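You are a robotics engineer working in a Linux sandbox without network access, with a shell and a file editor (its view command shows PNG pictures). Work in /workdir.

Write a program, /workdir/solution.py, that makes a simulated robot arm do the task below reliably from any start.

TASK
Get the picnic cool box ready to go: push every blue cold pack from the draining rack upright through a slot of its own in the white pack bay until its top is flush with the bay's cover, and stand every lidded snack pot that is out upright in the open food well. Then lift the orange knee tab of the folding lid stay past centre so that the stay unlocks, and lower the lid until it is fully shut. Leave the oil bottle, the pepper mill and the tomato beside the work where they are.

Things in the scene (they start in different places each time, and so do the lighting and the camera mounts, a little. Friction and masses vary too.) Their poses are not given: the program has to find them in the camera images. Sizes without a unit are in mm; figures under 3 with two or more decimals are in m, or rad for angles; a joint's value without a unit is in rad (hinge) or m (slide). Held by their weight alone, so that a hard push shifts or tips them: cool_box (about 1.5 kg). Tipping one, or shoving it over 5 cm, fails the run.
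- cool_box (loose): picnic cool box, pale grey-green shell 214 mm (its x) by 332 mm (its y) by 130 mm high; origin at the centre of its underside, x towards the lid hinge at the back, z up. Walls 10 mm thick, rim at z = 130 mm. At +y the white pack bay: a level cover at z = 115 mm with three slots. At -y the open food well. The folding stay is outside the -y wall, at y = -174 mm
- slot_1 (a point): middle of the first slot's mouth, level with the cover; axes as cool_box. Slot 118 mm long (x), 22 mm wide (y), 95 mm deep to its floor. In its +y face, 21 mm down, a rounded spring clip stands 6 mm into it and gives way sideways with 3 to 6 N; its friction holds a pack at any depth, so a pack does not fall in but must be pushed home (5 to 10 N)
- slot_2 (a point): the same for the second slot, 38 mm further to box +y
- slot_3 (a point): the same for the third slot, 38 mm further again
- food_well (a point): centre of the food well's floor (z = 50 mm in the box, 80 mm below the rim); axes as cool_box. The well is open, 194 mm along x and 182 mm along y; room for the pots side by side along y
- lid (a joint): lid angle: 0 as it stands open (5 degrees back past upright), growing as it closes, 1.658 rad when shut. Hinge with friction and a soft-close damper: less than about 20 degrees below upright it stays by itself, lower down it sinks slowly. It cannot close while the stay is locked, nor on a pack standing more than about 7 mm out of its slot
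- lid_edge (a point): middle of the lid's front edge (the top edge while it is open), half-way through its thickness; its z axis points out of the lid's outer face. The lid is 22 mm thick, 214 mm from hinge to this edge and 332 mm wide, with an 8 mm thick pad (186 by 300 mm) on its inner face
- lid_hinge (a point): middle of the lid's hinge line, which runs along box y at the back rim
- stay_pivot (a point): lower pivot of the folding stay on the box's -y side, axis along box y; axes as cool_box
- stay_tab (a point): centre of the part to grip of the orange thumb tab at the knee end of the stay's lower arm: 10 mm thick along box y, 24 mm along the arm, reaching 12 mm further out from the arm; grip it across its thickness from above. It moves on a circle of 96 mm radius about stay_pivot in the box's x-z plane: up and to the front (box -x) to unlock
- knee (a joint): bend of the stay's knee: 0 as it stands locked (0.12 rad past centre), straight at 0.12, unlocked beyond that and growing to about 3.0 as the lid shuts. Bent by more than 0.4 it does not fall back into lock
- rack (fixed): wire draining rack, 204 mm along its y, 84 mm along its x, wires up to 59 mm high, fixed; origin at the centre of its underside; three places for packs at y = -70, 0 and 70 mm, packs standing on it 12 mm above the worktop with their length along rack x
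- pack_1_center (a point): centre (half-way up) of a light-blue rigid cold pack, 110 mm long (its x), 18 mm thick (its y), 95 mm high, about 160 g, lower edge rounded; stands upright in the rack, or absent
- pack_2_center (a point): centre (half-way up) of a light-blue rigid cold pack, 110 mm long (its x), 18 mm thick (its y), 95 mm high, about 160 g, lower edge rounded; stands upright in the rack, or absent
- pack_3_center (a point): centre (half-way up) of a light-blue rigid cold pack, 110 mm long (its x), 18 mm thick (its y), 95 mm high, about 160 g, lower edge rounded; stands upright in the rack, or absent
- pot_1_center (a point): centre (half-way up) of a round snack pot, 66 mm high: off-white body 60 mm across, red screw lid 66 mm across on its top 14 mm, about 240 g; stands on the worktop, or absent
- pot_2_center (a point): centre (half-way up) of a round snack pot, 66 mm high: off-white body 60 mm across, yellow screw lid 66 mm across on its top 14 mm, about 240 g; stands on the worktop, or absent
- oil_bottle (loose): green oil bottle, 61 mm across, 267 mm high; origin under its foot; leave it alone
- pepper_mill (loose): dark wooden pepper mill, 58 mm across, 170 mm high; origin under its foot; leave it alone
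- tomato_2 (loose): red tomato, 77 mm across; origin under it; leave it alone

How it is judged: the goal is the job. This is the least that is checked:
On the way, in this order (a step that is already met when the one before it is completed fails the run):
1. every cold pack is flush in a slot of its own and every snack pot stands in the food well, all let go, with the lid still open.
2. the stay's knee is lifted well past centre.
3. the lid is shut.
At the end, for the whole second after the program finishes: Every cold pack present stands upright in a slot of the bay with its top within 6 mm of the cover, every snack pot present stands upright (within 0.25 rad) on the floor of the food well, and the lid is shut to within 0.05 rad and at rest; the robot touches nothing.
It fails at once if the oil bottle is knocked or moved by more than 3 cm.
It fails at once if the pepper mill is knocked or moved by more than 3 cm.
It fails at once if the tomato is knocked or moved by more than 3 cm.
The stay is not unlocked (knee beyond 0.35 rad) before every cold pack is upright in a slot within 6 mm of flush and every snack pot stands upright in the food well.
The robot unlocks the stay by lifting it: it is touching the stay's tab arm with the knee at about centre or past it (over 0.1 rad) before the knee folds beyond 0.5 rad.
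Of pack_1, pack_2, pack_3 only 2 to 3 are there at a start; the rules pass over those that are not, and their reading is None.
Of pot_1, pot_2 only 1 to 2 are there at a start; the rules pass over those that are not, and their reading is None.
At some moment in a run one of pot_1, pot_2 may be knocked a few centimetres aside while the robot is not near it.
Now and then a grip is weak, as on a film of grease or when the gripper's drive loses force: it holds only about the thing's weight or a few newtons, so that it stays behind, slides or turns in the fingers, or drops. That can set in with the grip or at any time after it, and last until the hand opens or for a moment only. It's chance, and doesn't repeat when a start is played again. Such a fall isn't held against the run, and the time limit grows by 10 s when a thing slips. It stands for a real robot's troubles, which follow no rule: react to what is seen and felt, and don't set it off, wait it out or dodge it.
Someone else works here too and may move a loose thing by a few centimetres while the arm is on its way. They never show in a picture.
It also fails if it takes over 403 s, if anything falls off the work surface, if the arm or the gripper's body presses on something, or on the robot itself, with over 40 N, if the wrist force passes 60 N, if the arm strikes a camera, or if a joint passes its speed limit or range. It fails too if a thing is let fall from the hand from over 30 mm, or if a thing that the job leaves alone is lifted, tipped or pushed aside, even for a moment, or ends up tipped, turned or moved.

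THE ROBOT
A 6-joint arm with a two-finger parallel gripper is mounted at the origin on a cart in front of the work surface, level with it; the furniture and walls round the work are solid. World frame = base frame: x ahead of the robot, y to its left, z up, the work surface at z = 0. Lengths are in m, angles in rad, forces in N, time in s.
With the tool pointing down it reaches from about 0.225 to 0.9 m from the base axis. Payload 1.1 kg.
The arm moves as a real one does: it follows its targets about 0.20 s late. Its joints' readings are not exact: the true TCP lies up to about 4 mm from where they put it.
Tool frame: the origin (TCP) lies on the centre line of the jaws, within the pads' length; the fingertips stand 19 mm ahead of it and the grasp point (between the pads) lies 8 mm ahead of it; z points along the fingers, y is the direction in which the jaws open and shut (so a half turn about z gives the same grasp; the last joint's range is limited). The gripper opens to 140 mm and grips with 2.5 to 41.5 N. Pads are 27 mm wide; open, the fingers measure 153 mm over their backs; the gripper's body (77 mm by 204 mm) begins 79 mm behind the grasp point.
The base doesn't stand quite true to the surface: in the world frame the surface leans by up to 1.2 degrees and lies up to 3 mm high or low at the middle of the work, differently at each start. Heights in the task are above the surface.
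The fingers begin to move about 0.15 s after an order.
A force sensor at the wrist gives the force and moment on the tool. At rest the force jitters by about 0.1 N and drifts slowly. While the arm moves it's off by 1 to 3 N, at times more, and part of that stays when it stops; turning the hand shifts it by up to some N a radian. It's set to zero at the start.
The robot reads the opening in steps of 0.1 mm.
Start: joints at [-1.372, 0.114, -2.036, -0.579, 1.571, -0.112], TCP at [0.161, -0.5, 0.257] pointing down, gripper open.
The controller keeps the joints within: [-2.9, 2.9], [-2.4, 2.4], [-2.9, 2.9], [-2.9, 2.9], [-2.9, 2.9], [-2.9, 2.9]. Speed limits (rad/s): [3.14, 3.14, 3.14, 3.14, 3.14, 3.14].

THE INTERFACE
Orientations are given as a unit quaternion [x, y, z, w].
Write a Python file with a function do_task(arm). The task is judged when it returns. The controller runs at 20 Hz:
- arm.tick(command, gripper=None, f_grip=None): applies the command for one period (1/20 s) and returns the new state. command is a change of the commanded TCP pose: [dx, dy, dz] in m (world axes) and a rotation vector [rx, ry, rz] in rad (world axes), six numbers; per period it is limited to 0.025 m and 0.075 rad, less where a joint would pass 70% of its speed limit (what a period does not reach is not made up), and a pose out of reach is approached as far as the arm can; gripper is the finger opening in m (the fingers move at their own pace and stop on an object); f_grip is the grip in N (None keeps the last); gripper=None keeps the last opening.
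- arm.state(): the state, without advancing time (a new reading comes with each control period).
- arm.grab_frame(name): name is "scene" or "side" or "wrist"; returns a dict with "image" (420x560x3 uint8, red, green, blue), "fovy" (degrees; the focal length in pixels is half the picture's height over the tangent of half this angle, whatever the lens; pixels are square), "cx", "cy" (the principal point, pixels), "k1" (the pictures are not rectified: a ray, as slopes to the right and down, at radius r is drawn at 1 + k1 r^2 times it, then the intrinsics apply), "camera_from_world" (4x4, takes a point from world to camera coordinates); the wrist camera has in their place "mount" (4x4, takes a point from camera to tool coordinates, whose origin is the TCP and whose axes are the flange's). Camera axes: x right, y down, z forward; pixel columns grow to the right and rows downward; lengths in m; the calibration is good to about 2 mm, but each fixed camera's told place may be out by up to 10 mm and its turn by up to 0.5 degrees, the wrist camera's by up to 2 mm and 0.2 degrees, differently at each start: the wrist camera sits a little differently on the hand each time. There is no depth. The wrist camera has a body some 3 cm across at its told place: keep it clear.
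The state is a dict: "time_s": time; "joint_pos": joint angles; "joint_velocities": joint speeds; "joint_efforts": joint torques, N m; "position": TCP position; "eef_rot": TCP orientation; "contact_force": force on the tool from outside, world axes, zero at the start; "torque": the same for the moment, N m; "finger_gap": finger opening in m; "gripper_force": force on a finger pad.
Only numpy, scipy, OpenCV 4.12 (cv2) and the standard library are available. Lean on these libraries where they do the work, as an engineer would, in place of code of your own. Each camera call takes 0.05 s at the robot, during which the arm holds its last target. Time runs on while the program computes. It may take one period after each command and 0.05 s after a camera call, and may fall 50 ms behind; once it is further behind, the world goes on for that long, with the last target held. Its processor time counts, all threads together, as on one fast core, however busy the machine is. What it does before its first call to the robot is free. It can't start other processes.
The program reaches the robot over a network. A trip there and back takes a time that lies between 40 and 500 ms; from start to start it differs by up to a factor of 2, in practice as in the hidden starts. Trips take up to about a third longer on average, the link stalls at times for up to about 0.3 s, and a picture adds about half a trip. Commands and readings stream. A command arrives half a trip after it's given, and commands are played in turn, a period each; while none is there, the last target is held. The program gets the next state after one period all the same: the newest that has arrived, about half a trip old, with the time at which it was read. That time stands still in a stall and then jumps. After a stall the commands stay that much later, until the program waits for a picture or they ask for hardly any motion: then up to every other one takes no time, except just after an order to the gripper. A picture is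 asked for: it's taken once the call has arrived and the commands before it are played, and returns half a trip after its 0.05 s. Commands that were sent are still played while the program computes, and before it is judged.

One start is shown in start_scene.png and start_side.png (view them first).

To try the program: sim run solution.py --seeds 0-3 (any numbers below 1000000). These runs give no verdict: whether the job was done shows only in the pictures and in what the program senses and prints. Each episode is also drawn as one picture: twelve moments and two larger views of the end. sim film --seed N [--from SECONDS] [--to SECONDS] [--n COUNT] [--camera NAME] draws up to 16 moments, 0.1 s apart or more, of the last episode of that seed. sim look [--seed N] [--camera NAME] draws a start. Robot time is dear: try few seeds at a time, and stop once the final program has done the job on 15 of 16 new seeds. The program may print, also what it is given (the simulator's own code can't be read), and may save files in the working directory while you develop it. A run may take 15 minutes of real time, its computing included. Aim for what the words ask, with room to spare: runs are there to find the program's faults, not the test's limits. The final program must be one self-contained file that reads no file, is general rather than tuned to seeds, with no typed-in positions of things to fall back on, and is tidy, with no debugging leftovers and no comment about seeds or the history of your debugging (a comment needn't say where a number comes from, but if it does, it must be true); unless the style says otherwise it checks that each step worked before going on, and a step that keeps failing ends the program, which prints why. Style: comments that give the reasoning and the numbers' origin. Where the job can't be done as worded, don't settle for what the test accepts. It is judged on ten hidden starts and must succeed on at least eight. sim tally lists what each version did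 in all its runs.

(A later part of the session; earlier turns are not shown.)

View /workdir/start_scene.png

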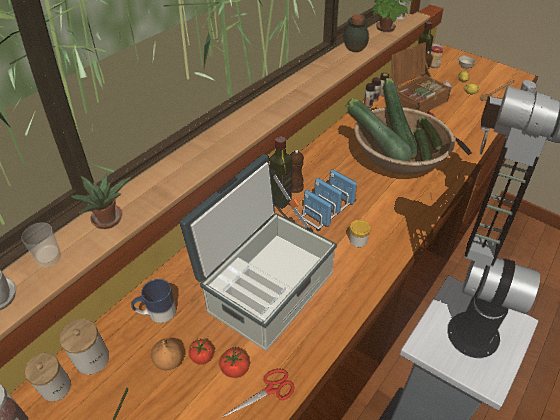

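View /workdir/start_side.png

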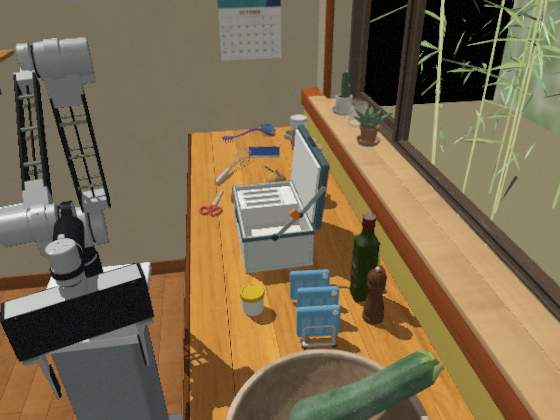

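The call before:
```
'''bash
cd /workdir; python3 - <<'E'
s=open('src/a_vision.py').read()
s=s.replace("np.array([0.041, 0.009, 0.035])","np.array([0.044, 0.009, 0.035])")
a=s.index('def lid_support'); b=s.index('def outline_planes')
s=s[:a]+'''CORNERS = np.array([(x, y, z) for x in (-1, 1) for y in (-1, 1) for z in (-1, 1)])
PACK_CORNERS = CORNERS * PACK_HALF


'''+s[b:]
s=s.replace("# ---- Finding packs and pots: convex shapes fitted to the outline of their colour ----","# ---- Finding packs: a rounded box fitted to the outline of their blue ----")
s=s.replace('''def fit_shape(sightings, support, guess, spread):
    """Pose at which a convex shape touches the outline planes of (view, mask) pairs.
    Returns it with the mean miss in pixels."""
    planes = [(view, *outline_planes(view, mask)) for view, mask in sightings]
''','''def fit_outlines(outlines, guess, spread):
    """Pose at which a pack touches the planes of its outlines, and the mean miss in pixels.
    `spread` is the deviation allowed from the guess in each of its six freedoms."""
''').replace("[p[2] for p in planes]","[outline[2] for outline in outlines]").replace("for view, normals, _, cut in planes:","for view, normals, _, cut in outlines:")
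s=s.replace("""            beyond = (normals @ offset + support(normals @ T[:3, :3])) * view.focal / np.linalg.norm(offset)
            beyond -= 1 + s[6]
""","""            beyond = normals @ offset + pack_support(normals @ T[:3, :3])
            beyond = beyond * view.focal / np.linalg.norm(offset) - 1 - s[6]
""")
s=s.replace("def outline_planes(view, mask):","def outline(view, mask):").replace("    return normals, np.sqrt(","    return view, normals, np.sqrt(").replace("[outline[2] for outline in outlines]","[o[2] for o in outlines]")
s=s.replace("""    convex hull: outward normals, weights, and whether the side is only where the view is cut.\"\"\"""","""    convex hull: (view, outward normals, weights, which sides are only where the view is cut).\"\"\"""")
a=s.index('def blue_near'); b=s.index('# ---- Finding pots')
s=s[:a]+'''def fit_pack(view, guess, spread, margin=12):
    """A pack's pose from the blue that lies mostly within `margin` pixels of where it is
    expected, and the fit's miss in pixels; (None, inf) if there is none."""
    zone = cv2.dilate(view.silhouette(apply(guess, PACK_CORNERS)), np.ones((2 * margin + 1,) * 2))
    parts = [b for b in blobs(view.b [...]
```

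```text
seed 9: ran (28.51 s, 1.9 s of it while the program computed)
  peaks (forces smoothed over 0.04 s; joint_speed as a share of its limit): {'wrist_N': 16.34, 'joint_speed': 0.3}; upsets: ['cool_box was moved 22 mm at 8.8 s']
  printed:
       [6.9 f3] box [574.9 175.1  -6.  -12.6  14.9  67.1] 0.997
       [11.6 f3] touch 0.0029
       [11.7 f3] red scene [ 0.4609 -0.2848  0.    ] 0.8143 True
       [11.7 f3] yellow scene [ 0.4543 -0.1457  0.    ] 0.7941 True
       [15.3 f4] racked [  30.7 -290.3   59.5    0.     0.    54.9] [  20.  -363.3   59.5   -0.     0.    54.3] [  23.6 -433.5   59.5   -0.    -0.    50.1]
       [17.6 f5] fine [  30.4 -291.5   59.5    0.     0.    58.8] 0.1983
       [22.3 f5] gripped 0.018 24.6952
       [23.3 f6] lifted [ 0.7 -2.   1.3  0.   0.   1.2] 0.1017
       [27.1 f7] track [11.9 42.9 -0.  -0.  -0.  83.3] 0.2463
    Stopped: the cool box was lost from sight
    log 1802389277
seed 11: ran (220.86 s, 2.38 s of it while the program computed)
  peaks (forces smoothed over 0.04 s; joint_speed as a share of its limit): {'wrist_N': 20.83, 'joint_speed': 0.64}; upsets: ['pot_2 knocked at 25.6 s']
  printed:
       [7.1 f3] box [ 547.8  186.5   -9.4  -14.3   -3.7 -113.3] 0.994
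       [12.0 f3] touch 0.0039
       [12.0 f3] red scene [ 0.4448 -0.1066  0.    ] 0.8284 True
       [12.1 f3] yellow scene [ 0.4381 -0.3243  0.    ] 0.651 True
       [16.0 f4] racked [  89.7 -291.    59.5    0.    -0.     6.9] [  96.1 -361.6   59.5    0.     0.    -5. ] [ 103.5 -432.1   59.5   -0.    -0.    12.5]
       [18.3 f5] fine [  88.2 -290.9   59.5    0.     0.     2.6] 0.1182
       [24.4 f5] gripped 0.018 24.6404
       [25.5 f6] lifted [ 0.4 -2.   3.6  0.   0.   2.7] 0.1085
       [29.0 f7] track [-1.8  0.2 -0.   0.   0.  -7.2] 0.9515
       [29.3 f8] side [ 0.5  0.  -2.5  0.  11.  -0. ] 0.4179
       [29.3 f8] wrist [ 1.  -1.9  1.4  0.   0.   2.5] 0.1031
       [34.2 f8] entry True [ 0.2833 -0.2385 -1.3903]
       [38.0 f8] in [-0.3311  0.9485  1.7594] 24.8718
       [41.5 f9] track [ 0.4  0.2 -0.  -0.   0.  -1.1] 0.9393
       [41.5 f9] seat [ -0.2  -2.1 -47.8   1.8   1.5   3.6] 0.187
       [49.1 f9] pressed -0.0002 [-6.5117 -3.6072 13.8001]
       [53.6 f10] fine [  98.8 -359.9   59.5   -0.    -0.     7.6] 0.2083
       [58.4 f10] gripped 0.018 10.4836
    A grip did not take; trying again.
       [61.9 f11] fine [  98.8 -361.9   59.5    0.    -0.    10.1] 0.1744
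       [66.9 f11] gripped 0.018 24.7298
       [67.9 f12] lifted [ 0.4 -2.   1.3  0.   0.   1.3] 0.1969
       [71.8 f13] track [-0.4  0.  -0.  -0.   0.   1.7] 0.9231
       [72.2 f14] side [  0.2   0.   -4.3   0.  -23.4   0. ] 0.3531
       [72.2 f14] wrist [ 0.5 -1.9  1.   0.   0.   0.3] 0.2683
       [75.6 f14] entry True [-0.1392 -0.3221 -0.8165]
       [78.9 f14] in [-0.2207  2.1162  1.9383] 24.9319
       [82.5 f15] track [ 0.5  1.  -0.  -0.   0.  -1. ] 0.997
       [82.5 f15] seat [ -0.4  -2.2 -47.5   1.3  -0.9   4.2] 0.1225
       [90.0 f15] pressed 0.0 [-5.6709 -3.7192 12.951 ]
       [95.0 f16] fine [ 106.1 -431.2   59.5   -0.    -0.     9.3] 0.1219
       [99.8 f16] gripped 0.018 24.6989
       [100.8 f17] lifted [ 0.2 -1.9  1.8  0.   0.   2.9] 0.0488
       [105.2 f18] track [ 0.1 -0.3 -0.   0.   0.   0.7] 0.9231
       [105.5 f19] side [-0.   0.  -2.1  0.   6.4 -0. ] 0.4155
       [105.5 f19] wrist [ 0.4 -1.8  1.1  0.   0.   2.3] 0.1163
       [109.0 f19] entry True [-0.3074 -0.1791 -0.5565]
       [113.4 f19] in [-0.0734  3.1614  2.0944] 24.9328
       [117.0 f20] track [ 0.1  0.5 -0.   0.   0.  -1.9] 0.8567
       [117.0 f20] seat [ -0.3  -1.6 -48.6   2.2  -1.3   4.2] 0.1487
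       [124.6 f20] pressed 0.0003 [-5.4185 -3.1593 13.4013]
       [128.5 f21] see pot red 0.8713 [-0.0635 -0.3137 -0.    ]
       [128.5 f21] pot grip 1.5708 0.1
       [135.8 f21] gripped 0.0649 25.0
       [137.0 f22] pot slide 0.0 0.8885
       [139.8 f23] track [ 5.8  0.9  0.   0.  -0.  -1.6] 0.9378
       [139.9 f23] pot slide 0.0 0.9176
       [143.5 f23] pot down [-0.2  0.8 -4.6 -3.2  1.   0.8] 0.0651
       [149.2 f24] see pot red 0.92 [-0.026 -0.022  0.05 ]
       [152.6 f25] see pot yellow 0.7836 [-0.0005 -0.5085  0.    ]
       [152.6 f25] pot grip 1.5708 0.1
       [160.4 f25] gripped 0.0651 24.9996
       [161.5 f26] pot slide 0.0 0.8362
       [164.8 f27] track [ 0.8  0.3 -0.   0.   0.  -2.8] 0.955
       [164.9 f27] see pot red 0.8473 [-0.0218 -0.0234  0.05  ]
       [165.0 f27] pot slide 0.0 0.8808
       [168.7 f27] pot down [-0.3  1.1 -3.2 -4.2  0.7  0.8] 0.0651
       [174.2 f28] see pot yellow 0.9069 [-0.026 -0.105  0.05 ]
       [176.2 f29] track [-5.9 -0.4 -0.  -0.   0.   0.4] 0.9652
       [176.3 f29] see pot red 0.9214 [-0.0209 -0.022   0.05  ]
       [176.3 f29] see pot yellow 0.8929 [-0.0201 -0.1046  0.05  ]
       [177.0 f30] tab pixels 56 0.8215
       [179.5 f31] track [-0.9 -1.1 -0.   0.  -0.  -0.6] 0.87
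       [184.1 f31] swing 0.981 [0.1163 3.9746 0.7273] [0.0672 0.3534 0.0274]
       [185.1 f31] swing 1.051 [ 1.2321  4.2838 -0.1368] [0.4095 1.7329 0.2758]
       [186.1 f31] swing 1.121 [-1.3815 -1.4096 -4.8584] [ 0.1921  2.4248 -0.3323]
       [187.1 f31] swing 1.191 [-0.6036 -3.5154 -5.9015] [-0.6478  1.4458 -1.9476]
       [188.1 f31] swing 1.261 [1.0124 1.8103 1.9199] [-0.8918  1.1114 -2.4627]
       [189.1 f31] swing 1.331 [3.0758 4.2039 3.7336] [-0.3794  2.2685 -1.1785]
       [190.1 f31] swing 1.401 [ 2.4491 -1.4175 -2.2193] [-0.1618  2.8977 -0.5734]
       [191.1 f31] swing 1.471 [-0.6464 -3.1182 -8.8061] [-0.4959  2.0041 -2.3188]
       [196.2 f32] track [ 1.5  2.1 -0.  -0.   0.   3.6] 0.9829
       [196.9 f33] tab pixels 68 1.4244
       [217.4 f33] lid -0.0005 [1.9471 0.166  2.5077]
    Done: 3 packs and 2 pots are in, and the lid is shut.
    log 1802408490
seed 9 drawn, picture: /workdir/pics/film_18_9.png
seed 11 drawn, picture: /workdir/pics/film_18_11.png
2 run
```

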